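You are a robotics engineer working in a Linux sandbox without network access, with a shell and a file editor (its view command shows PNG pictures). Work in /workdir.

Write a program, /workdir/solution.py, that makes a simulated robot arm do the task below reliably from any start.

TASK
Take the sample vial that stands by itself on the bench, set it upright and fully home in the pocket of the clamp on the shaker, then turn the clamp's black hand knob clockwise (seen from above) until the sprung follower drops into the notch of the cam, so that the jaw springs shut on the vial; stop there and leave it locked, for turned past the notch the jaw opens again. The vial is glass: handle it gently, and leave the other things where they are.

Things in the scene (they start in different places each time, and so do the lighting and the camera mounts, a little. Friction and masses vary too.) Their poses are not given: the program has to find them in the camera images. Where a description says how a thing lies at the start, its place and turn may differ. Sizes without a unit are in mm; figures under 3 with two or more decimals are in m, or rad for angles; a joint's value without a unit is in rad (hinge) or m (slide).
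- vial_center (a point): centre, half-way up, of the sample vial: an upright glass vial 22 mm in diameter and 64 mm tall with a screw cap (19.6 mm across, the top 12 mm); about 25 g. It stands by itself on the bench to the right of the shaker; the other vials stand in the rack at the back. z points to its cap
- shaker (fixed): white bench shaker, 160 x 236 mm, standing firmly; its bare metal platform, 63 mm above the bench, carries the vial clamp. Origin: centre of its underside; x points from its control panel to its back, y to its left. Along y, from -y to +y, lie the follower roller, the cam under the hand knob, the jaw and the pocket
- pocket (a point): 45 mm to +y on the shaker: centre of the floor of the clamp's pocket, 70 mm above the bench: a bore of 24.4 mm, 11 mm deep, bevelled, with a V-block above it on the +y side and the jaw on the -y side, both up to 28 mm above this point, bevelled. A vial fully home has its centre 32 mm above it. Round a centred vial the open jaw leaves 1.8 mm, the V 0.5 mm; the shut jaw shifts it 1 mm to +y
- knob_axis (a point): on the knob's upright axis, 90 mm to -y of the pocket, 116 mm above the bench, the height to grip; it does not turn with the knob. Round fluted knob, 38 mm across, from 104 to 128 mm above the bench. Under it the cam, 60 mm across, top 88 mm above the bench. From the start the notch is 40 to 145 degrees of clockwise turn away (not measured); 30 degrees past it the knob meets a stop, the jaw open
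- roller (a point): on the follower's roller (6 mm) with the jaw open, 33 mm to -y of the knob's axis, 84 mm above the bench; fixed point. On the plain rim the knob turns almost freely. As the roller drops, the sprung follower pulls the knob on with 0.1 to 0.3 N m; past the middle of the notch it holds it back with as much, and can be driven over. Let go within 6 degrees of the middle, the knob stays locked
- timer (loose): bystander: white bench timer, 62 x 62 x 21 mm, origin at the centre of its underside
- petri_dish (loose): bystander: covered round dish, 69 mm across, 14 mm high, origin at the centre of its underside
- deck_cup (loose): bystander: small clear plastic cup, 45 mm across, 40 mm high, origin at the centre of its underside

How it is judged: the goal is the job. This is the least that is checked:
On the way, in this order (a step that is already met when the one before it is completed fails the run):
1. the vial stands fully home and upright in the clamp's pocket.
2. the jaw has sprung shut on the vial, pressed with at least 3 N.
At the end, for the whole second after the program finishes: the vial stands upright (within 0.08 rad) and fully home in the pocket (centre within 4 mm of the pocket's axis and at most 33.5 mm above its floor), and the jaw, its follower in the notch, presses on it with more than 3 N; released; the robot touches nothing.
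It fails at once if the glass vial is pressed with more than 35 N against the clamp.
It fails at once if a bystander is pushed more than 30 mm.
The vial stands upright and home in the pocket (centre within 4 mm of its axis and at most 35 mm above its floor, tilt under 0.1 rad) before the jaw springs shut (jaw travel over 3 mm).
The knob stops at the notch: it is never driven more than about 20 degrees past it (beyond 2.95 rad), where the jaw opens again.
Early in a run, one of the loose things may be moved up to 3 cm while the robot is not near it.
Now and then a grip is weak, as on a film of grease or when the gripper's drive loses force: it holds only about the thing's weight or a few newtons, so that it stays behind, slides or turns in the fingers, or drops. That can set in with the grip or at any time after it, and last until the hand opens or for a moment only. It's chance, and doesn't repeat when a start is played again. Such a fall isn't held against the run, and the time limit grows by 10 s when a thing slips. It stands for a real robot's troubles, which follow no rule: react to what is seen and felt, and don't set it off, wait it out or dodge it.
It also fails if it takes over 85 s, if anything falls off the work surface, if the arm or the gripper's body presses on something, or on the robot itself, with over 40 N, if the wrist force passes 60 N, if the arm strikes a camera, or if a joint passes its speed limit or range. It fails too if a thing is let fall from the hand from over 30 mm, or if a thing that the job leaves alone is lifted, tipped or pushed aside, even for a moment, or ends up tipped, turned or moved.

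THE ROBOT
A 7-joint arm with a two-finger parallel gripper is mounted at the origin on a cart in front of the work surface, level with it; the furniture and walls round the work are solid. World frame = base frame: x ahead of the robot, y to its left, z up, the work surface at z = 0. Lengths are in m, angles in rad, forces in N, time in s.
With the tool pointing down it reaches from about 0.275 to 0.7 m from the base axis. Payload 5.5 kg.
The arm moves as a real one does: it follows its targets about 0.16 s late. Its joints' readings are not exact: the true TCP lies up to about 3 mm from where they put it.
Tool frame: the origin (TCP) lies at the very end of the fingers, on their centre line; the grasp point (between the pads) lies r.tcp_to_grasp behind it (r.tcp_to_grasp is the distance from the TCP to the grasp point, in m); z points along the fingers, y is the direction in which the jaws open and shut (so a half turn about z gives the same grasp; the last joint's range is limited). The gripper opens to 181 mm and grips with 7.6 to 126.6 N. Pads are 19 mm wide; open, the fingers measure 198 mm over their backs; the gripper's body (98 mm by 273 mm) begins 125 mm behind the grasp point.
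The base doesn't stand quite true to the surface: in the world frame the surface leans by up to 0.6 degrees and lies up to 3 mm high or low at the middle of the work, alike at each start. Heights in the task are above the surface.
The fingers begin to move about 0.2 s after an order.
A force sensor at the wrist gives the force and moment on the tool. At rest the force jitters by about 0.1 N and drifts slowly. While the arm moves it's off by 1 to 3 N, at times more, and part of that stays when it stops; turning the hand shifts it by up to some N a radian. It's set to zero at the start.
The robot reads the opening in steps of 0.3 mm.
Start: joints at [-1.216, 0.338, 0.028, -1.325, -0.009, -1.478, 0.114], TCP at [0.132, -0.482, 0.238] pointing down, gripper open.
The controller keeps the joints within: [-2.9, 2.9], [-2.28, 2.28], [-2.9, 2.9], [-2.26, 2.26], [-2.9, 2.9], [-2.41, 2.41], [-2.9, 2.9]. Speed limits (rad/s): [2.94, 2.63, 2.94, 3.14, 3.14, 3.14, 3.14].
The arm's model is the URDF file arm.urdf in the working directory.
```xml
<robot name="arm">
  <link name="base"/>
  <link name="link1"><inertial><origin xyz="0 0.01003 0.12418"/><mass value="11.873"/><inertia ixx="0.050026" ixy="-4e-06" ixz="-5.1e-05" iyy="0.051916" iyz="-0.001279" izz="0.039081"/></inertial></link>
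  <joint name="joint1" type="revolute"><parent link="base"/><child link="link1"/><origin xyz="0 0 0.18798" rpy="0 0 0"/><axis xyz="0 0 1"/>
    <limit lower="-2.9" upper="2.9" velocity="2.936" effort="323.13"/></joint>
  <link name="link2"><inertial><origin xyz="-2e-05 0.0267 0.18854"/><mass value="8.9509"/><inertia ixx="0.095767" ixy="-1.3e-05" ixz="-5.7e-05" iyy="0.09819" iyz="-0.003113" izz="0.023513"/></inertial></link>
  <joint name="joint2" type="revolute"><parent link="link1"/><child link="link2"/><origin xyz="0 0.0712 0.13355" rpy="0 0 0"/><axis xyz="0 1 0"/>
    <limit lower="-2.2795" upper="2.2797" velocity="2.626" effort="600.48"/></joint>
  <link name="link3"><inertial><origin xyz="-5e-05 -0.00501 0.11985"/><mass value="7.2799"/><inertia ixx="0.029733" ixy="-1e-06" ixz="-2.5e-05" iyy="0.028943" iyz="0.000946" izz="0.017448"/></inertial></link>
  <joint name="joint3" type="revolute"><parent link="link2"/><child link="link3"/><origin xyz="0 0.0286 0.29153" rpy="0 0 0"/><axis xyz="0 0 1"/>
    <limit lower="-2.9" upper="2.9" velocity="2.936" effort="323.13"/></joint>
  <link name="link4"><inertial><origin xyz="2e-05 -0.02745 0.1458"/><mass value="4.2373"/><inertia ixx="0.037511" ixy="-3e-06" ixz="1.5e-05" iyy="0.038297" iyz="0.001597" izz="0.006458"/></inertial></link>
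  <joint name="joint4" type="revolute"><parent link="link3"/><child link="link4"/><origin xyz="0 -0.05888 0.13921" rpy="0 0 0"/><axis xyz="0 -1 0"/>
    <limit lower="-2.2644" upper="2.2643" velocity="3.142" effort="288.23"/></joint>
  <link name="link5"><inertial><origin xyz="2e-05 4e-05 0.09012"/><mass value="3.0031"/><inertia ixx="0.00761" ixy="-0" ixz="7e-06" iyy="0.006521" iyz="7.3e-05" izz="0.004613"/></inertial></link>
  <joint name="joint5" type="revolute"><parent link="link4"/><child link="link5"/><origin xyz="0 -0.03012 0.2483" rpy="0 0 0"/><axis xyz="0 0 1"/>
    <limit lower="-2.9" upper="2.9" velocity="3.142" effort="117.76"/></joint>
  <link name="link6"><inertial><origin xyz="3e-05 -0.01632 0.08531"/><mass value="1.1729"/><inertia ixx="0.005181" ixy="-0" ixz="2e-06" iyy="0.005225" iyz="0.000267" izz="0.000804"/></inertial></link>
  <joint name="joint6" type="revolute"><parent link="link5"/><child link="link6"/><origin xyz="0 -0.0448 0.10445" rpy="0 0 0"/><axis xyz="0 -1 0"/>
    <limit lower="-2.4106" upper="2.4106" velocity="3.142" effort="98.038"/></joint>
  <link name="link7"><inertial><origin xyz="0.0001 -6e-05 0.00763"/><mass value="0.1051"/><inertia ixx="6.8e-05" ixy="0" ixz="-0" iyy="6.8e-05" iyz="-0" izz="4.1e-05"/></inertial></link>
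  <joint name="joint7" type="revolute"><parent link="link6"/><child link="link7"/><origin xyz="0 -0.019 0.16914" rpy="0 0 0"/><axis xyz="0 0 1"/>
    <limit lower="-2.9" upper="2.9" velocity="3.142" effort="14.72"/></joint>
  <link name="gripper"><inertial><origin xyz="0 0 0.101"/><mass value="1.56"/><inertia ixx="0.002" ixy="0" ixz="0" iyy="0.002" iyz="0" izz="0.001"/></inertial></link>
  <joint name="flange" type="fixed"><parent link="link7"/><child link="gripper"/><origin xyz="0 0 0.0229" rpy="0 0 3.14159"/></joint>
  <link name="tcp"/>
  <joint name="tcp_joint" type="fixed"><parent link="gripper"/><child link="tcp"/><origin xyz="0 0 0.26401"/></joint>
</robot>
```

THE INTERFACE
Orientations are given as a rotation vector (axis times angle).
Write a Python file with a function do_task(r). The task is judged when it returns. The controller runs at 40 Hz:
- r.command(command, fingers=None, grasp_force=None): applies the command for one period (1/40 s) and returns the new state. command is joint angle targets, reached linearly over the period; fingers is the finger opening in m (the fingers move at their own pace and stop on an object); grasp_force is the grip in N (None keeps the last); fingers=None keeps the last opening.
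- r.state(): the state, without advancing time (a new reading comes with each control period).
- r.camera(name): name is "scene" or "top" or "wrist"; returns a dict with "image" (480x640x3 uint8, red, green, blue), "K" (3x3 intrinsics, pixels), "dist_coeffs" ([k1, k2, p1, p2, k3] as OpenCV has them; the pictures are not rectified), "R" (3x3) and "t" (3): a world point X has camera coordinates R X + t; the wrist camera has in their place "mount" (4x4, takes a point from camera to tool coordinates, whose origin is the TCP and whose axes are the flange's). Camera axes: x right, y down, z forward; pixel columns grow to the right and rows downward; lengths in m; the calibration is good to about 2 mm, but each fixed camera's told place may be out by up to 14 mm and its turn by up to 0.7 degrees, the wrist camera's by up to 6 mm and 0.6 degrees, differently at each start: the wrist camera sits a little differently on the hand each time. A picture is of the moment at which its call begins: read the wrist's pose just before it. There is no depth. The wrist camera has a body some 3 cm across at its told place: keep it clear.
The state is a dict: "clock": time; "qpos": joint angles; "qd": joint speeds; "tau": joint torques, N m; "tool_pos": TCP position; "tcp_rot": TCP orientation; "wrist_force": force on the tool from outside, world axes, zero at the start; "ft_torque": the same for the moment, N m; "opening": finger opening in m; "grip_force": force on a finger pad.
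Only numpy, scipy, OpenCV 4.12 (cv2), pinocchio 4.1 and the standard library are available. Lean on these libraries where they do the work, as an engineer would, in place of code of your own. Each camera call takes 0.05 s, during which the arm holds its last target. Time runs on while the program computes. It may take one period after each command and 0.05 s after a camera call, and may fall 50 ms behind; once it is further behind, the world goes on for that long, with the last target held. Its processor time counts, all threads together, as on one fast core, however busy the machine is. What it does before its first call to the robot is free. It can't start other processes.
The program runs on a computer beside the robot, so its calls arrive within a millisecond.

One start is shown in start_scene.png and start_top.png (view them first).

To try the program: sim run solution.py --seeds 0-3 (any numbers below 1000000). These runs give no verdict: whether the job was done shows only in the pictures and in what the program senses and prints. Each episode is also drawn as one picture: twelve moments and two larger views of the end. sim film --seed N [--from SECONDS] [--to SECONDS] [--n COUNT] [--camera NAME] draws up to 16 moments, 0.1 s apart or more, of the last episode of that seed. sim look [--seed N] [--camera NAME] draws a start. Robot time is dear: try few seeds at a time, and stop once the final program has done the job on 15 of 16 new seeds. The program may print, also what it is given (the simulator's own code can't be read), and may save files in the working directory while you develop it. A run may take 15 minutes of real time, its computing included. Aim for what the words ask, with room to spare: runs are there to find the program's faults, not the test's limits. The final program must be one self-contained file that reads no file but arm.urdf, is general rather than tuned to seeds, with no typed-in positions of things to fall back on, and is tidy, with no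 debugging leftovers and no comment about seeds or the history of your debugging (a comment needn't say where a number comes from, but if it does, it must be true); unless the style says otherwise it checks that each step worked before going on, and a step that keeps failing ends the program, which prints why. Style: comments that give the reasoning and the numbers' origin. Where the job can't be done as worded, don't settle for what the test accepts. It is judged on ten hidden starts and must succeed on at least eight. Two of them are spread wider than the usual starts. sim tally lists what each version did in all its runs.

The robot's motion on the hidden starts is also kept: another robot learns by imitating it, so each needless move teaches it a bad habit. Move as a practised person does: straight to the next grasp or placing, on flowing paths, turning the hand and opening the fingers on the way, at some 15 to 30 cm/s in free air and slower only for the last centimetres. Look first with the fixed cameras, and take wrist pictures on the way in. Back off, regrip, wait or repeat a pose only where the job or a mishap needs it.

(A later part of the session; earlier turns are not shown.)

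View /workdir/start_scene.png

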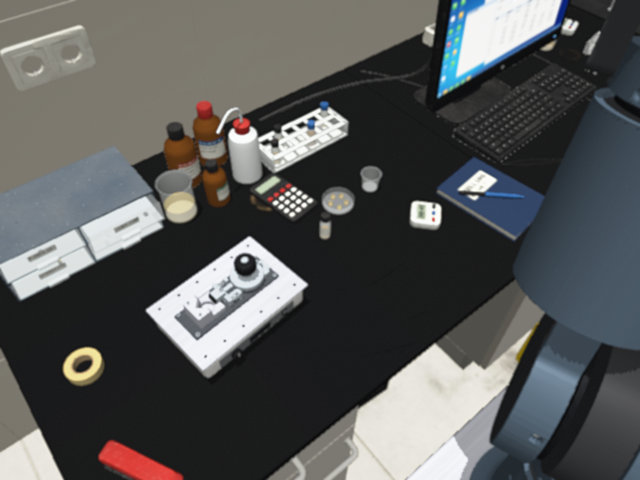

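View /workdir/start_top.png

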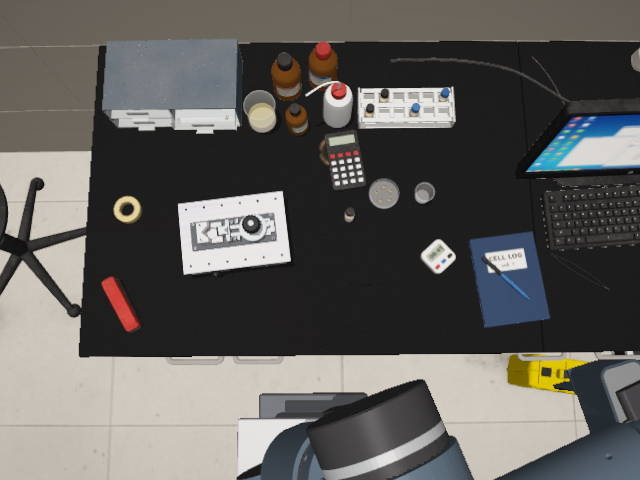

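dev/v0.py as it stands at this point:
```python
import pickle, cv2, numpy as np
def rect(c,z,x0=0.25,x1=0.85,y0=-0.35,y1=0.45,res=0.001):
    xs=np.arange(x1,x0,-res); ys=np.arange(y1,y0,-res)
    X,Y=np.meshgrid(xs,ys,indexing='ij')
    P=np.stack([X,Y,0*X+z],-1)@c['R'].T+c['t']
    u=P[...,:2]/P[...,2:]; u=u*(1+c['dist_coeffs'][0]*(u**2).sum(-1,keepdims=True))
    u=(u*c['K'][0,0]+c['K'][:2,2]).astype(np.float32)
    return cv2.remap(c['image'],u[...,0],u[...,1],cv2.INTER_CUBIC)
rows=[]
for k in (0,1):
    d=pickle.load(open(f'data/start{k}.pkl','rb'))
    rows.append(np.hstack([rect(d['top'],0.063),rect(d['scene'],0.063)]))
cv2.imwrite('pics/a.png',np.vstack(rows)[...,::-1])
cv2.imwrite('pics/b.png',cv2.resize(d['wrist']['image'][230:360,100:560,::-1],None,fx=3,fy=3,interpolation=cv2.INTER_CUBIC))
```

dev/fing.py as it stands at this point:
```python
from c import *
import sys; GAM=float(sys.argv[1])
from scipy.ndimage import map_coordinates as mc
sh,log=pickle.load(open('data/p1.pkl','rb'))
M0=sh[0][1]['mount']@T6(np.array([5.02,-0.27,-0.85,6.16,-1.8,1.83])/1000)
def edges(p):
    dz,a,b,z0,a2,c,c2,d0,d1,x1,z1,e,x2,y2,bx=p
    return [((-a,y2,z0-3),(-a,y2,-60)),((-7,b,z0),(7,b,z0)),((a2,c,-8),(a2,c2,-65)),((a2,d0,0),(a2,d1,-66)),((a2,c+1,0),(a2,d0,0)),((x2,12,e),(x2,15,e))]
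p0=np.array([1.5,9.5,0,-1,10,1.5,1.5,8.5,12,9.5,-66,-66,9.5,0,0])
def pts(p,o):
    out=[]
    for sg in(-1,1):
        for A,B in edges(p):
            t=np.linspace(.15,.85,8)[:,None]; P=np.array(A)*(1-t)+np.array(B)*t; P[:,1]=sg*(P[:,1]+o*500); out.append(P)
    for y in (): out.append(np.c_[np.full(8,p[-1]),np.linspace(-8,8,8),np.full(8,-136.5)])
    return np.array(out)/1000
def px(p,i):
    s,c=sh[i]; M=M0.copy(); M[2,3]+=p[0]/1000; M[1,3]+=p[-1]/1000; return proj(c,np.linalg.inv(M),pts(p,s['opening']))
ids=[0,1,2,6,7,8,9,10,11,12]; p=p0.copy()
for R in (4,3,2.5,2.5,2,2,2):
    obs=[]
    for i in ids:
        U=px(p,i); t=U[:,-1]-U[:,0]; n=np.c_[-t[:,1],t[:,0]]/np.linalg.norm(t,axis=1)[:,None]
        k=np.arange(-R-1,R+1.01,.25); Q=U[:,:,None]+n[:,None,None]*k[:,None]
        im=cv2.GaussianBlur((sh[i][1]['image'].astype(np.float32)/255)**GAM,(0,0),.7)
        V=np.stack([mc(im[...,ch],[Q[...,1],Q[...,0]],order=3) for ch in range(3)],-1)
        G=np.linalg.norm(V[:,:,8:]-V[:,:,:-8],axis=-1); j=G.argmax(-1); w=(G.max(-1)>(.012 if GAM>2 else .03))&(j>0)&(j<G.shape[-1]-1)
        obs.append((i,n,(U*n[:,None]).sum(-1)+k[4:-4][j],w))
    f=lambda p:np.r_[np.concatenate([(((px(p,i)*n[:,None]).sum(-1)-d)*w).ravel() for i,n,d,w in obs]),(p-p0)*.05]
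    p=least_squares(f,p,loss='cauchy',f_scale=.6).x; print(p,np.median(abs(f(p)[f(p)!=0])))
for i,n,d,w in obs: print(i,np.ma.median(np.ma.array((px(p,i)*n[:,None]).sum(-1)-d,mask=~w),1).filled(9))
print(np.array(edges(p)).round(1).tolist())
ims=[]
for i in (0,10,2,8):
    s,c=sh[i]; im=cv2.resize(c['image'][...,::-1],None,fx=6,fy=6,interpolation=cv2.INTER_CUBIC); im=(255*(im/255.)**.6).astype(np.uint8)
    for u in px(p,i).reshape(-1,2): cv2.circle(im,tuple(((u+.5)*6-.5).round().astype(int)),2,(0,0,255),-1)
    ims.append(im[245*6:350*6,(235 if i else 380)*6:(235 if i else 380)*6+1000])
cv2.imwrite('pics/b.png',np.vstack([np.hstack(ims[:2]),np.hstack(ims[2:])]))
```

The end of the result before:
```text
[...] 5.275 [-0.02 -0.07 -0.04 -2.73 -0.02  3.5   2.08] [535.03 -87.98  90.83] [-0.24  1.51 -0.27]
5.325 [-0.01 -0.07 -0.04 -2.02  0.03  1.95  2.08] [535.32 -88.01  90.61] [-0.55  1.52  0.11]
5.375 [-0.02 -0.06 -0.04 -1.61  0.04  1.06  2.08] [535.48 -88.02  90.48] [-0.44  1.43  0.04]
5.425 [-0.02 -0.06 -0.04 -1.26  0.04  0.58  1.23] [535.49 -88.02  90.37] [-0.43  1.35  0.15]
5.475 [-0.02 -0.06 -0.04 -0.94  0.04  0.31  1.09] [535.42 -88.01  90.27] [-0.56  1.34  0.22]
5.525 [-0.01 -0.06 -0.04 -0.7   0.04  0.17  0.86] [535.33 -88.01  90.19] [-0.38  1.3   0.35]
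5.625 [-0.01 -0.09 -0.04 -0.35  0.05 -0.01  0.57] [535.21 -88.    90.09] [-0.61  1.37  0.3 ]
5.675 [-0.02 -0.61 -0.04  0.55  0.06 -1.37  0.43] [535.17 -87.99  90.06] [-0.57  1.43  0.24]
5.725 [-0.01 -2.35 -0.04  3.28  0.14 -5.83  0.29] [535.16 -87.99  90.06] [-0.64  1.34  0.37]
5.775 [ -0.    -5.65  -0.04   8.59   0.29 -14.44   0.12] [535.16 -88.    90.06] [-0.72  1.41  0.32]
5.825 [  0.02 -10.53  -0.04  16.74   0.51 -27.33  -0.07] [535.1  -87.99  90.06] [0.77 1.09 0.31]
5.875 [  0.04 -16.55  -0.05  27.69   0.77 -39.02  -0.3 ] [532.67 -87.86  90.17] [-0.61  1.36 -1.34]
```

```bash
cd /workdir; cat > dev/vision.py <<'E'
"""Set the lone sample vial in the shaker's clamp and lock the clamp with its knob.

The fixed cameras give the shaker and the vial to 2 or 3 cm. The pocket leaves only
0.5 mm, so wrist pictures taken on the way go into one least-squares fit (Survey) of the
wrist camera's mount, the shaker's pose and the vial's place. The last millimetre of
seating the vial, and the notch of the cam, are found by feel.

Units are m, rad, N and s. "Task" marks a figure from the task's description, "measured"
one taken from the robot's own pictures or sensors.
"""
import cv2
import numpy as np
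import pinocchio as pin
from scipy.optimize import least_squares
from scipy.spatial.transform import Rotation

cv2.setNumThreads(1)  # processor time counts over all threads

MM = 0.001
DEG = np.pi / 180
UP = np.array([0.0, 0.0, 1.0])

# The vial (task).
VIAL_R, CAP_R = 11 * MM, 9.8 * MM
VIAL_H, GLASS_H = 64 * MM, 52 * MM

# The shaker in its own frame (task).
PLATFORM_HALF = np.array([80, 118]) * MM
PLATFORM_Z = 63 * MM
POCKET = np.array([0, 45, 70]) * MM
CLAMP_TOP = 98 * MM
KNOB = np.array([0, -45, 116]) * MM
KNOB_R, KNOB_TOP = 19 * MM, 128 * MM
# The platform's twelve dark holes, and the screw on top of the open jaw (measured).
HOLES = np.array([(x, y, 63) for x in (-64, 64) for y in range(-100, 101, 40)]) * MM
JAW_SCREW = np.array([0, 12.6, 98]) * MM

# Straight edges of one finger in the tool frame, y counted outward from the pad's face
# (measured): the pad's far edge in two parts, the pad's end, the line between pad and
# finger in two parts, the finger's back in two parts, its tip and its shoulder.
FINGER_EDGES = MM * np.array([
    [(-9, -0.1, -8), (-9, -0.1, -30)], [(-9, -0.1, -30), (-9, -0.1, -55)],
    [(-6, -0.1, -2.3), (6, -0.1, -2.3)],
    [(9, 2.8, -10), (9, 2.8, -35)], [(9, 2.8, -35), (9, 2.8, -60)],
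    [(9, 8.8, -7), (9, 9.9, -31)], [(9, 9.9, -31), (9, 11.0, -55)],
    [(9, 4.3, 0), (9, 7.8, 0)], [(9.7, 12.5, -65.7), (9.7, 14.5, -65.7)]])


class Failure(Exception):
    """A step that cannot be completed; the message says why."""


# ------------------------------------------------------------------------- geometry

def pose(position, rotvec):
    T = np.eye(4)
    T[:3, :3] = pin.exp3(np.asarray(rotvec, float))
    T[:3, 3] = position
    return T


def apply(T, points):
    return points @ T[:3, :3].T + T[:3, 3]


def unit(v):
    return v / np.linalg.norm(v, axis=-1, keepdims=True)


def heading(T):
    return np.arctan2(T[1, 0], T[0, 0])


def to_pixels(points, K, dist):
    """Camera-frame points to pixels. Written out because cv2.projectPoints also computes
    Jacobians, which is too slow for the many points of the searches below."""
    x, y = points[..., 0] / points[..., 2], points[..., 1] / points[..., 2]
    k1, k2, p1, p2, k3 = dist
    r2 = np.minimum(x * x + y * y, 3.0)  # keeps far-out points from folding into the picture
    radial = 1 + r2 * (k1 + r2 * (k2 + r2 * k3))
    u = x * radial + 2 * p1 * x * y + p2 * (r2 + 2 * x * x)
    v = y * radial + 2 * p2 * x * y + p1 * (r2 + 2 * y * y)
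    return np.stack([K[0, 0] * u + K[0, 2], K[1, 1] * v + K[1, 2]], -1)


def sample(image, pixels):
    """Bilinear samples of a float image at an array of pixels; 0 outside it."""
    grid = pixels.reshape(len(pixels), -1, 2).astype(np.float32)
    return cv2.remap(image, grid, None, cv2.INTER_LINEAR).reshape(pixels.shape[:-1] + image.shape[2:])


class View:
    """A picture and the pose of the camera that took it. Wrist pictures also carry the
    tool's pose and the finger opening."""

    def __init__(self, shot, camera=None, tool=None, opening=None):
        self.K, self.dist = np.asarray(shot["K"]), np.asarray(shot["dist_coeffs"])
        self.colour = cv2.GaussianBlur(shot["image"].astype(np.float32), (0, 0), 0.7)
        self.grey = cv2.cvtColor(self.colour, cv2.COLOR_RGB2GRAY)
        self.tool, self.opening = tool, opening
        if camera is None:
            camera = np.linalg.inv(pose(shot["t"], Rotation.from_matrix(shot["R"]).as_rotvec()))
        self.camera = camera

    def project(self, points):
        return to_pixels(apply(np.linalg.inv(self.camera), points), self.K, self.dist)

    def on_plane(self, pixels, height, frame=np.eye(4)):
        """Where the pixels' rays meet the plane z = height of a frame, in that frame."""
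        xy = cv2.undistortPoints(np.reshape(pixels, (-1, 1, 2)).astype(float), self.K, self.dist)[:, 0]
        T = np.linalg.inv(frame) @ self.camera
        rays = np.c_[xy, np.ones(len(xy))] @ T[:3, :3].T
        return T[:3, 3] + rays * (height - T[2, 3]) / rays[:, 2:]

    def sees(self, points):
        """Which points lie in the picture and are not behind the gripper."""
        u = self.project(points)
        clear = (u > 4).all(-1) & (u < np.array(self.grey.shape[::-1]) - 5).all(-1)
        if self.tool is None:
            return clear
        # Follow each line of sight to the plane of the fingers' front faces.
        back = np.linalg.inv(self.tool)
        eye = apply(back, self.camera[:3, 3])
        ray = apply(back, points) - eye
        for face in (9 * MM, -9 * MM):
            share = (face - eye[0]) / np.minimum(ray[..., 0], -1e-6)
            y, z = eye[1] + share * ray[..., 1], eye[2] + share * ray[..., 2]
            out = np.abs(y) - self.opening / 2
            back_of_finger = 12 * MM + np.maximum(-z, 0) * 0.06 + (z < -58 * MM) * 25 * MM
            clear &= ~((share < 1) & (z < 6 * MM) & (out > -2 * MM) & (out < back_of_finger))
        return clear & (u[..., 1] < 330)  # the gripper's body fills the rows from about 340 on


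def edge_offsets(view, pixels, normals, reach, falling=False):
    """Distance along each normal to the strongest edge within reach (pixels), and whether
    one was found. pixels is (edges, samples, 2); an edge's samples are averaged. With
    falling, only bright-to-dark edges count."""
    step = 0.25
    along = np.arange(-reach - 1, reach + 1 + step / 2, step)
    profile = sample(view.colour, pixels[:, :, None] + normals[:, None, None] * along[:, None]).mean(1)
    # The lens blurs light, not grey levels: undo the gamma, or bright sides seem 0.7 px too wide.
    light = (profile / 255) ** 2.2
    drop = light[:, :-8] - light[:, 8:]
    slope = drop.sum(-1) if falling else np.linalg.norm(drop, axis=-1)
    peak = slope.argmax(1)
    top = np.clip(slope - 0.7 * slope.max(1, keepdims=True), 0, None)
    top *= np.abs(np.arange(slope.shape[1]) - peak[:, None]) <= 5
    offsets = top @ along[4:-4] / (top.sum(1) + 1e-12)
    rows = np.arange(len(peak))
    contrast = np.linalg.norm(profile[rows, peak] - profile[rows, peak + 8], axis=-1)
    # 14 grey levels is several times the noise that is left after averaging.
    return offsets, (contrast > 14) & (peak > 1) & (peak < slope.shape[1] - 2) & (slope.max(1) > 0)


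def edge_normals(pixels):
    tangent = unit(pixels[:, -1] - pixels[:, 0])
    return np.c_[-tangent[:, 1], tangent[:, 0]]


# ----------------------------------------------------------------- finding the things

def find_shaker(view):
    """The shaker's pose from the top camera: the bright, platform-sized rectangle."""
    best, best_misfit = None, 0.25
    for level in (70, 100, 130, 160):  # glare lifts the black bench, shadow dims the platform
        contours, _ = cv2.findContours((view.grey > level).astype(np.uint8), cv2.RETR_LIST,
                                       cv2.CHAIN_APPROX_SIMPLE)
        for contour in contours:
            if not 3000 < cv2.contourArea(contour) < 20000:
                continue
            outline = (view.on_plane(contour, PLATFORM_Z)[:, :2] / MM).astype(np.float32)
            centre, size, angle = cv2.minAreaRect(outline)
            misfit = np.abs(np.sort(size) * MM / (2 * PLATFORM_HALF) - 1).sum()
            misfit += 1 - cv2.contourArea(outline) / np.prod(size)
            if misfit < best_misfit:
                yaw = (angle + (90 if size[0] > size[1] else 0)) * DEG
                best, best_misfit = (np.r_[centre, 0] * MM, yaw), misfit
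    if best is None:
        raise Failure("the top camera does not show the shaker")
    # Of the rectangle's two directions, the right one has the black knob where it belongs.
    turns = [pose(best[0], ((best[1] + half + np.pi) % (2 * np.pi) - np.pi) * UP) for half in (0, np.pi)]
    ring = KNOB + 13 * MM * np.array([(np.cos(a), np.sin(a), 0) for a in np.arange(12) * np.pi / 6])
    return min(turns, key=lambda T: sample(view.grey, view.project(apply(T, ring))).mean())


def facing(view, bases, axis=UP):
    """Unit vectors square to a vial's axis: toward the camera, and across."""
    across = unit(np.cross(axis, view.camera[:3, 3] - bases))
    return np.cross(across, axis), across


def vial_pattern():
    """Points (toward the camera, across, along the axis) on a vial's pale body, on its
    dark cap, and just outside its outline."""
    body = [(0.85 * VIAL_R * np.cos(a), 0.85 * VIAL_R * np.sin(a), z * MM)
            for a in (-0.7, 0, 0.7) for z in (8, 20, 32)]
    cap = [(x * MM, y * MM, VIAL_H) for x, y in ((0, 0), (3, 0), (-5, 0), (0, 4), (0, -4))]
    gap = VIAL_R + 5 * MM
    around = [(gap * np.cos(a), gap * np.sin(a), 0) for a in (-1.57, -0.8, 0, 0.8, 1.57)]
    around += [(0, side * gap, z * MM) for side in (-1, 1) for z in (20, 40)]
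    around += [(gap * np.cos(a), gap * np.sin(a), VIAL_H) for a in (1.57, 2.36, 3.14, -2.36, -1.57)]
    return np.array(body + cap + around), len(body), len(body) + len(cap)


def vial_scores(view, bases, axis=UP):
    """How well a vial with its base at each point explains the picture, in grey levels:
    the body must be paler than its surroundings and than the cap all over."""
    pattern, n_body, n_vial = vial_pattern()
    toward, across = facing(view, bases, axis)
    frames = np.stack([toward, across, np.broadcast_to(axis, bases.shape)], 1)
    grey = sample(view.grey, view.project(bases[:, None] + pattern @ frames))
    body, cap, around = grey[:, :n_body], grey[:, n_body:n_vial], grey[:, n_vial:]
    pale = body.mean(1) - body.std(1)
    dark = around.mean(1) + 0.7 * around.std(1)
    return (pale - dark + np.minimum(pale - cap.mean(1) - cap.std(1) - (pale - dark) / 2, 0)) * view.sees(bases)


def disc(centre, radius, step):
    """Grid points within a level disc."""
    span = np.arange(-int(radius / step), int(radius / step) + 1) * step
    x, y = np.meshgrid(span, span)
    return centre + np.stack([x, y, 0 * x], -1)[np.hypot(x, y) <= radius]


def best_vial_near(view, centre, radius):
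    """The best base point within a radius, coarse to fine, and its score."""
    for reach, step in ((radius, 3 * MM), (3 * MM, 0.75 * MM)):
        bases = disc(centre, reach, step)
        scores = vial_scores(view, bases)
        centre = bases[scores.argmax()]
    return centre, scores.max()


def small_pale_spots(view, height):
    """Level positions of pale spots no wider than a vial."""
    size = int(45 * MM * view.K[0, 0] / view.camera[2, 3]) | 1
    spots = cv2.morphologyEx(view.grey, cv2.MORPH_TOPHAT, np.ones((size, size), np.uint8))
    _, _, stats, centres = cv2.connectedComponentsWithStats((spots > 35).astype(np.uint8))
    keep = (stats[:, 4] >= 6) & (stats[:, 2:4].max(1) < 2 * size)
    return view.on_plane(centres[keep], height) * (1, 1, 0) if keep.any() else np.zeros((0, 3))


def find_vial(top, scene, shaker):
    """The lone vial's base: the spot right of the shaker that looks like an upright vial
    to both fixed cameras. The vials in the rack have no dark bench round them."""
    spots = small_pale_spots(top, 20 * MM)
    local = apply(np.linalg.inv(shaker), spots)
    reach = np.linalg.norm(spots, axis=1)
    spots = spots[(local[:, 1] < -PLATFORM_HALF[1]) & (reach > 0.25) & (reach < 0.75)]
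    if not len(spots):
        raise Failure("no vial is seen to the right of the shaker")
    nearby = disc(np.zeros(3), 6 * MM, 2 * MM)
    scores = vial_scores(top, (spots[:, None] + nearby).reshape(-1, 3)).reshape(len(spots), -1)
    found = []
    for i in np.argsort(-scores.max(1))[:3]:
        base = spots[i] + nearby[scores[i].argmax()]
        # Each camera may be 14 mm and 0.7 degrees out (task), so they can disagree by 4 cm.
        found.append((scores[i].max() + best_vial_near(scene, base, 40 * MM)[1], base))
    score, base = max(found, key=lambda f: f[0])
    if score < 30:
        raise Failure("no vial is seen to the right of the shaker")
    return base


def vial_base_pixel(view, base, axis=UP, held=False):
    """The pixel of the centre of the vial's base, from the outline of its glass near a
    guess; None if the outline is not there. Of a held vial only the base's rim shows."""
    toward, across = facing(view, base, axis)
    angles = np.linspace(-1, 1, 13) * (65 if held else 85) * DEG
    heights = np.zeros(len(angles))
    if not held:
        angles = np.r_[angles, np.repeat([-90 * DEG, 90 * DEG], 4)]
        heights = np.r_[heights, np.tile([8, 16, 24, 32], 2) * MM]
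    rim = np.cos(angles)[:, None] * toward + np.sin(angles)[:, None] * across
    points = base + VIAL_R * rim + heights[:, None] * axis
    pixels = view.project(points)
    normals = unit(view.project(points + MM * rim) - pixels)
    visible = held | view.sees(points)
    shift = np.zeros(2)
    for reach in (3.5, 2.0):
        offsets, found = edge_offsets(view, (pixels + shift)[:, None], normals, reach, falling=True)
        found &= visible
        if found.sum() < 0.55 * len(found):
            return None
        fit = least_squares(lambda s: normals[found] @ s - offsets[found], np.zeros(2),
                            lambda s: normals[found], loss="soft_l1", f_scale=0.3, max_nfev=8)
        shift += fit.x
    return view.project(base) + shift if np.median(np.abs(fit.fun)) < 0.5 else None


def dark_dots(view):
    """Sub-pixel centres of small round dark dots on an even, pale ground."""
    ground = cv2.morphologyEx(view.grey, cv2.MORPH_CLOSE, np.ones((9, 9), np.uint8))
    depth = (ground - view.grey) / (ground + 10)
    _, _, stats, _ = cv2.connectedComponentsWithStats(((depth > 0.2) & (ground > 60)).astype(np.uint8))
    dots = []
    for x, y, w, h, area in stats[1:]:
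        if area >= 3 and max(w, h) < 10 and abs(w - h) < 3 and min(x, y) > 1:
            box = np.s_[y - 2:y + h + 2, x - 2:x + w + 2]
            patch = view.grey[box]
            border = np.r_[patch[0], patch[-1], patch[:, 0], patch[:, -1]]
            if border.min() > 0.55 * border.max():
                m = cv2.moments(np.clip(depth[box] - 0.15, 0, None))
                dots.append((x - 2 + m["m10"] / m["m00"], y - 2 + m["m01"] / m["m00"]))
    return np.reshape(dots, (-1, 2))


def finger_points(opening):
    """Five points along each edge of both fingers, in the tool frame."""
    share = np.linspace(0, 1, 5)[:, None]
    one = FINGER_EDGES[:, :1] * (1 - share) + FINGER_EDGES[:, 1:] * share + (0, opening / 2, 0)
    return np.concatenate([one, one * (1, -1, 1)])


class Survey:
    """The joint fit of the wrist camera's mount, the shaker's pose and the vial's base to
    all wrist pictures. The fingers' edges tie the camera to the hand; the platform's
    holes and the vial's outline tie the things to the camera."""

    TOOL, SHAKER, VIAL = range(3)
    # What is known beforehand: the task's bounds on the mount (6 mm, 0.6 degrees), on the
    # fixed cameras and on the bench (3 mm, 0.6 degrees), taken as about 1.5 sigma.
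    SPREAD = np.r_[[4 * MM] * 3, [0.4 * DEG] * 3, 20 * MM, 20 * MM, 4 * MM, 0.4 * DEG, 0.4 * DEG, 2 * DEG,
                   50 * MM, 50 * MM, 4 * MM]

    def __init__(self, wrist_shot, shaker, vial):
        self.K, self.dist = np.asarray(wrist_shot["K"]), np.asarray(wrist_shot["dist_coeffs"])
        self.start = np.array(wrist_shot["mount"]), shaker, vial
        self.x = np.zeros(15)
        self.mount, self.shaker, self.vial = self.start
        # One row per measurement: kind, point (3), image direction (2), pixel position along
        # it, sigma, TCP (3), world-to-tool transform (12).
        self.rows = np.zeros((0, 23))
        self.shaker_seen = self.vial_seen = 0

    def unpack(self, x):
        x = x * self.SPREAD
        mount, shaker, vial = self.start
        return pose(x[:3], (0, 0, 0)) @ mount @ pose((0, 0, 0), x[3:6]), shaker @ pose(x[6:9], x[9:12]), vial + x[12:]

    def add(self, view, kind, points, directions, positions, sigma):
        where = np.r_[sigma, view.tool[:3, 3], np.linalg.inv(view.tool)[:3].ravel()]
        n = len(points)
        self.rows = np.r_[self.rows, np.c_[np.full(n, kind), points, directions, positions, np.tile(where, (n, 1))]]

    def add_points(self, view, kind, points, pixels, sigma):
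        self.add(view, kind, np.repeat(points, 2, 0), np.tile(np.eye(2), (len(points), 1)), np.ravel(pixels), sigma)

    def solve(self, view):
        kind, points, directions, positions, sigma, tcp, back = np.split(self.rows, [1, 4, 6, 7, 8, 11], 1)
        back = back.reshape(-1, 3, 4)
        on_tool, on_shaker = kind == self.TOOL, kind == self.SHAKER
        # The arm's own error changes over its workspace, so pictures taken far from where
        # the hand is now count less: about a pixel's doubt for 20 cm.
        far = np.linalg.norm(tcp - view.tool[:3, 3], axis=1) * ~on_tool[:, 0]
        sigma = np.hypot(sigma[:, 0], far / 0.2)

        def residuals(x):
            mount, shaker, vial = self.unpack(x)
            world = np.where(on_shaker, apply(shaker, points), vial)
            tool = np.where(on_tool, points, np.einsum("nij,nj->ni", back[:, :, :3], world) + back[:, :, 3])
            pixels = to_pixels((tool - mount[:3, 3]) @ mount[:3, :3], self.K, self.dist)
            same_bench = (vial - shaker[:3, 3]) @ shaker[:3, 2] / (1.5 * MM)
            return np.r_[((pixels * directions).sum(1) - positions[:, 0]) / sigma, x, same_bench]

        self.x = least_squares(residuals, self.x, loss="soft_l1", f_scale=1.5, max_nfev=6, ftol=1e-3).x
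        self.mount, self.shaker, self.vial = self.unpack(self.x)
        view.camera = view.tool @ self.mount

    def place_camera(self, view):
        """First lock on the fingers: try every shift of the camera that the told error
        allows (6 mm, and 2.6 mm more at the fingertips for 0.6 degrees)."""
        points = finger_points(view.opening)
        normals = edge_normals(view.project(apply(view.tool, points)))[:, None]
        span = np.arange(-9, 9.1, 1.2) * MM
        shifts = np.stack(np.meshgrid(span, span, np.array([-4, 0, 4]) * MM), -1).reshape(-1, 3)
        pixels = view.project(apply(view.tool, points - shifts[:, None, None]))
        change = sample(view.colour, pixels + 1.2 * normals) - sample(view.colour, pixels - 1.2 * normals)
        # The root keeps one strong edge of the background from outweighing many true ones.
        score = np.sqrt(np.linalg.norm(change.mean(2), axis=-1)).sum(1)
        self.x[:3] = shifts[score.argmax()] / self.SPREAD[:3]
        self.mount = self.unpack(self.x)[0]
        view.camera = view.tool @ self.mount

    def add_fingers(self, view):
        points = finger_points(view.opening)
        pixels = view.project(apply(view.tool, points))
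        normals = edge_normals(pixels)
        offsets, found = edge_offsets(view, pixels, normals, 2.5)
        positions = (pixels[:, 2] * normals).sum(1) + offsets
        self.add(view, self.TOOL, points[found, 2], normals[found], positions[found], 0.4)

    def add_vial(self, view):
        """Measure the standing vial. It may have been moved by 3 cm (task), so it is
        sought widely, and pictures of a former place are forgotten."""
        base, score = best_vial_near(view, self.vial, (45 if self.vial_seen else 65) * MM)
        pixel = vial_base_pixel(view, base) if score > 25 else None
        if pixel is None:
            return False
        if np.linalg.norm(base - self.vial) > 6 * MM:
            self.forget_vial(base)
        self.add_points(view, self.VIAL, np.zeros((1, 3)), pixel, 0.3)
        self.vial_seen += 1
        return True

    def forget_vial(self, base):
        self.rows = self.rows[self.rows[:, 0] != self.VIAL]
        self.start = self.start[0], self.start[1], base * (1, 1, 0)
        self.x[12:] = 0, 0, base[2] / self.SPREAD[14]
        self.vial, self.vial_seen = base, 0

    def add_shaker(self, view):
        """Measure the platform's holes."""
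        if view.sees(apply(self.shaker, HOLES)).sum() < (2 if self.shaker_seen else 4):
            return False
        dots = dark_dots(view)
        if not len(dots):
            return False
        gaps = view.on_plane(dots, PLATFORM_Z, self.shaker)[:, None] - HOLES
        shift = np.zeros(3) if self.shaker_seen else self.lock_on_holes(view, gaps)
        if shift is None:
            return False
        distance = np.linalg.norm(gaps - shift, axis=-1)
        found = (distance.min(0) < 4 * MM) & view.sees(apply(self.shaker, HOLES + shift))
        if found.sum() < (2 if self.shaker_seen else 4):
            return False
        self.x[6:8] += shift[:2] / self.SPREAD[6:8]
        self.add_points(view, self.SHAKER, HOLES[found], dots[distance.argmin(0)[found]], 0.2)
        self.shaker_seen += 1
        return True

    def lock_on_holes(self, view, gaps):
        """The shift that lays the holes on the dots. The holes repeat every 40 mm, about
        the top camera's error, so the platform's end must also be where it belongs."""
        ends = np.array([(x * MM, side * PLATFORM_HALF[1], PLATFORM_Z)
                         for side in (-1, 1) for x in range(-70, 71, 20)])
        inward = -np.sign(ends) * (0, 6 * MM, 0)
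        best, best_count = None, 3
        for shift in gaps[np.linalg.norm(gaps, axis=-1) < 45 * MM]:
            count = (np.linalg.norm(gaps - shift, axis=-1).min(0) < 4 * MM).sum()
            if count <= best_count:
                continue
            # Outside is sampled well clear of the shaker's white side wall.
            inside, outside = (apply(self.shaker, ends + shift + k * inward) for k in (1, -5))
            seen = view.sees(inside) & view.sees(outside)
            step = sample(view.grey, view.project(inside)) > 1.5 * sample(view.grey, view.project(outside))
            if seen.sum() >= 3 and step[seen].mean() > 0.7:
                best, best_count = shift, count
        return best
E
cat > dev/t1.py <<'E'
from vision import *
import pickle,glob,time
np.set_printoptions(precision=2,suppress=True,linewidth=160)
ims=[];ws=[]
for f in sorted(glob.glob('data/start*.pkl')):
    d=pickle.load(open(f,'rb')); t=time.process_time()
    top,scene=View(d['top']),View(d['scene']); S=find_shaker(top); t1=time.process_time(); v=find_vial(top,scene,S); t2=time.process_time()
    s=d['s']; T=pose(s['tool_pos'],s['tcp_rot']); sv=Survey(d['wrist'],S,v); w=View(d['wrist'],T@sv.mount,T,s['opening'])
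    sv.place_camera(w); x0=sv.x[:3]*4; t3=time.process_time(); sv.add_fingers(w); sv.solve(w); t4=time.process_time()
    b,sc=best_vial_near(scene,v,.04)
    print(f[10:],S[:2,3]*1000,round(heading(S)/DEG),v[:2]*1000,best_vial_near(top,v,.004)[1].round(),sc.round(),(b-v)[:2]*1000,x0,len(sv.rows),sv.x[:3]*4,sv.x[3:6]*.4,np.diff([t,t1,t2,t3,t4])*1000)
    im=d['top']['image'][...,::-1].copy()
    for u in top.project(np.r_[apply(S,HOLES),apply(S,KNOB[None])]): cv2.circle(im,tuple(u.round().astype(int)),2,(0,0,255))
    cv2.circle(im,tuple(top.project(v).round().astype(int)),14,(0,255,0)); ims.append(im[110:330,120:500])
    im=cv2.resize(d['wrist']['image'][240:340,90:550,::-1],None,fx=2,fy=2)
    for u in w.project(apply(T,finger_points(s['opening']))).reshape(-1,2): cv2.circle(im,tuple(((u-(90,240)+.5)*2-.5).round().astype(int)),1,(0,0,255),-1)
    ws.append(im)
while len(ims)%4: ims.append(0*ims[0])
cv2.imwrite('pics/a.png',np.vstack([np.hstack(ims[i:i+4]) for i in range(0,len(ims),4)]))
cv2.imwrite('pics/b.png',np.vstack([np.hstack(ws[i:i+2]) for i in range(0,14,2)]))
sh,log=pickle.load(open('data/p1.pkl','rb'))
d=pickle.load(open('data/start0.pkl','rb')); top,scene=View(d['top']),View(d['scene']); S=find_shaker(top); v=find_vial(top,scene,S); sv=Survey(d['wrist'],S,v)
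for i,(s,c) in enumerate(sh):
    t=time.process_time(); T=pose(s['tool_pos'],s['tcp_rot']); w=View(c,T@sv.mount,T,s['opening'])
    if i==0: sv.place_camera(w)
    sv.add_fingers(w); a=sv.add_vial(w) if i<6 else None; b=sv.add_shaker(w); t1=time.process_time(); sv.solve(w)
    print(i,a,b,len(sv.rows),sv.x[:3]*4,sv.x[3:6]*.4,sv.shaker[:3,3]*1000,sv.vial*1000,np.diff([t,t1,time.process_time()])*1000)
    if i>=9:
        p=w.on_plane(dark_dots(w),.098,sv.shaker)*1000; print('   ',p[np.linalg.norm(p-JAW_SCREW*1000,axis=1)<8])
E
python dev/t1.py
```

View /workdir/pics/a.png

View /workdir/pics/b.png

```text
0.pkl [553.62 219.75] 18 [548.08 -92.5 ] 113.0 125.0 [11.25 -9.  ] [1.8 4.2 0. ] 16 [1.27 3.74 0.18] [0.12 0.08 0.16] [25.59 17.44 23.02 18.08]
1.pkl [582.88 121.35] -20 [ 530.28 -232.36] 118.0 116.0 [-18.75   0.75] [ 3.  -1.8  0. ] 18 [ 2.54 -1.53  0.53] [0.05 0.01 0.17] [21.98 14.74 19.34 10.64]
_10fad.pkl [587.12 124.93] 20 [ 402.51 -225.81] 98.0 64.0 [ 2.25 36.75] [3.  0.6 4. ] 14 [2.52 0.34 3.2 ] [ 0.02  0.04 -0.16] [18.17 14.85 20.34 12.72]
_5073c.pkl [532.84 207.95] -5 [ 417.19 -252.29] 113.0 111.0 [-9.75 -4.5 ] [ 3.  -0.6  4. ] 15 [ 2.68 -0.91  3.76] [ 0.02 -0.02 -0.25] [21.1  15.66 19.74 16.02]
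_60ec5.pkl [547.09 207.82] -4 [511.12 -94.35] 99.0 118.0 [24.75  0.75] [-1.8 -1.8  0. ] 12 [-1.63 -1.25 -2.25] [ 0.03 -0.14  0.06] [18.85 16.23 22.79 14.16]
_61b15.pkl [596.08 155.96] -9 [ 522.58 -222.82] 116.0 123.0 [2.25 0.75] [ 3.  3. -4.] 15 [ 2.33  3.69 -3.16] [0.03 0.1  0.14] [18.06 15.88 22.33 13.75]
_77ff9.pkl [544.42 134.16] 10 [ 550.  -298.5] 91.0 86.0 [ -7.5  -15.75] [-3.  -0.6  4. ] 17 [-3.61 -0.4   1.14] [ 0.21 -0.15 -0.04] [19.87 16.26 23.61 14.19]
_87fa8.pkl [573.58 117.19] 13 [475.13 -37.88] 93.0 120.0 [-21.  -6.] [ 3.   0.6 -4. ] 12 [ 4.44  0.7  -5.01] [-0.41  0.05  0.12] [18.49 17.78 24.89 13.2 ]
_8c1f1.pkl [581.96 187.34] -19 [ 516.6  -184.05] 107.0 116.0 [-21.   -7.5] [-0.6 -4.2  0. ] 15 [-0.67 -2.73  2.44] [-0.09 -0.25 -0.17] [21.26 16.31 22.25 12.77]
_9bc05.pkl [582.53 147.85] 15 [ 554.96 -226.19] 119.0 111.0 [-2.25  4.5 ] [ 1.8 -1.8  0. ] 15 [ 2.14 -0.78  0.66] [-0.14 -0.07  0.02] [21.05 16.18 21.28 17.21]
_a102c.pkl [521.1 148.8] -19 [ 561.3  -265.97] 109.0 139.0 [6.75 0.  ] [ 4.2 -3.  -4. ] 16 [ 3.07 -2.1  -2.87] [ 0.22 -0.21 -0.22] [16.81 15.75 22.63 15.19]
_a1254.pkl [549.21 211.63] -13 [589.73 -91.55] 103.0 68.0 [-4.5 -9. ] [-1.8  0.6  0. ] 14 [-2.9   0.44  2.82] [ 0.12  0.07 -0.11] [19.61 15.52 21.03 14.88]
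_cb2b1.pkl [545.55 132.45] 1 [ 492.27 -222.89] 99.0 123.0 [2.25 0.  ] [-0.6 -0.6  0. ] 15 [-1.52 -0.07  1.38] [ 0.27 -0.01  0.11] [16.62 16.84 20.13 13.11]
_cb53d.pkl [577.52 194.68] -18 [ 547.77 -157.86] 91.0 99.0 [-20.25  -3.  ] [-0.6  5.4  4. ] 14 [-1.5   5.23  2.6 ] [ 0.19  0.04 -0.15] [16.49 15.22 19.25 12.49]
0 False False 15 [1.15 4.11 0.31] [0.14 0.02 0.17] [553.62 219.75   0.  ] [548.08 -92.5    0.  ] [34.07 14.74]
1 True False 31 [1.01 3.96 0.33] [0.19 0.06 0.19] [553.62 219.75  -0.  ] [ 558.23 -108.97   -0.  ] [17.97 11.09]
2 True False 45 [1.06 3.91 0.38] [0.17 0.06 0.19] [553.62 219.75  -0.  ] [ 581.65 -120.13   -0.01] [16.33 10.72]
3 False False 60 [1.   3.86 0.5 ] [0.18 0.08 0.19] [553.62 219.75  -0.  ] [ 581.72 -119.96   -0.  ] [8.77 7.82]
4 True False 74 [0.95 3.83 0.51] [0.2  0.09 0.2 ] [553.62 219.75  -0.01] [ 581.73 -119.98   -0.02] [15.7   8.31]
5 False True 97 [0.86 3.78 0.22] [0.23 0.1  0.2 ] [567.36 204.63  -1.53] [ 581.81 -119.89   -0.15] [17.41 12.29]
6 None True 131 [0.88 3.78 0.19] [0.23 0.1  0.2 ] [567.3  205.86  -1.68] [ 581.81 -119.89   -0.16] [12.47 11.09]
7 None True 160 [0.8  3.75 0.58] [0.24 0.1  0.19] [567.45 205.37  -2.8 ] [ 581.89 -120.16   -1.46] [10.9  10.48]
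8 None True 186 [0.56 4.09 0.6 ] [0.3  0.02 0.18] [567.02 205.55  -2.8 ] [ 581.57 -119.86   -1.35] [10.34 13.85]
9 None True 212 [0.6  4.07 0.59] [0.3  0.03 0.18] [567.08 205.49  -2.73] [ 581.58 -119.8    -1.08] [10.15 10.24]
    [[-0.01 12.07 98.  ]]
10 None True 248 [0.71 3.93 0.6 ] [0.27 0.06 0.19] [567.22 205.34  -2.78] [ 581.73 -119.98   -1.3 ] [11.14 14.5 ]
    [[ 0.05 12.32 98.  ]]
11 None True 281 [0.73 3.86 0.61] [0.26 0.08 0.18] [567.28 205.37  -2.85] [ 581.81 -120.04   -1.46] [8.85 7.74]
    [[-0.32 12.85 98.  ]]
12 None True 310 [0.71 3.89 0.58] [0.27 0.07 0.18] [567.29 205.35  -2.77] [ 581.77 -119.94   -1.2 ] [9.1  6.86]
    [[ 0.06 12.98 98.  ]]
```

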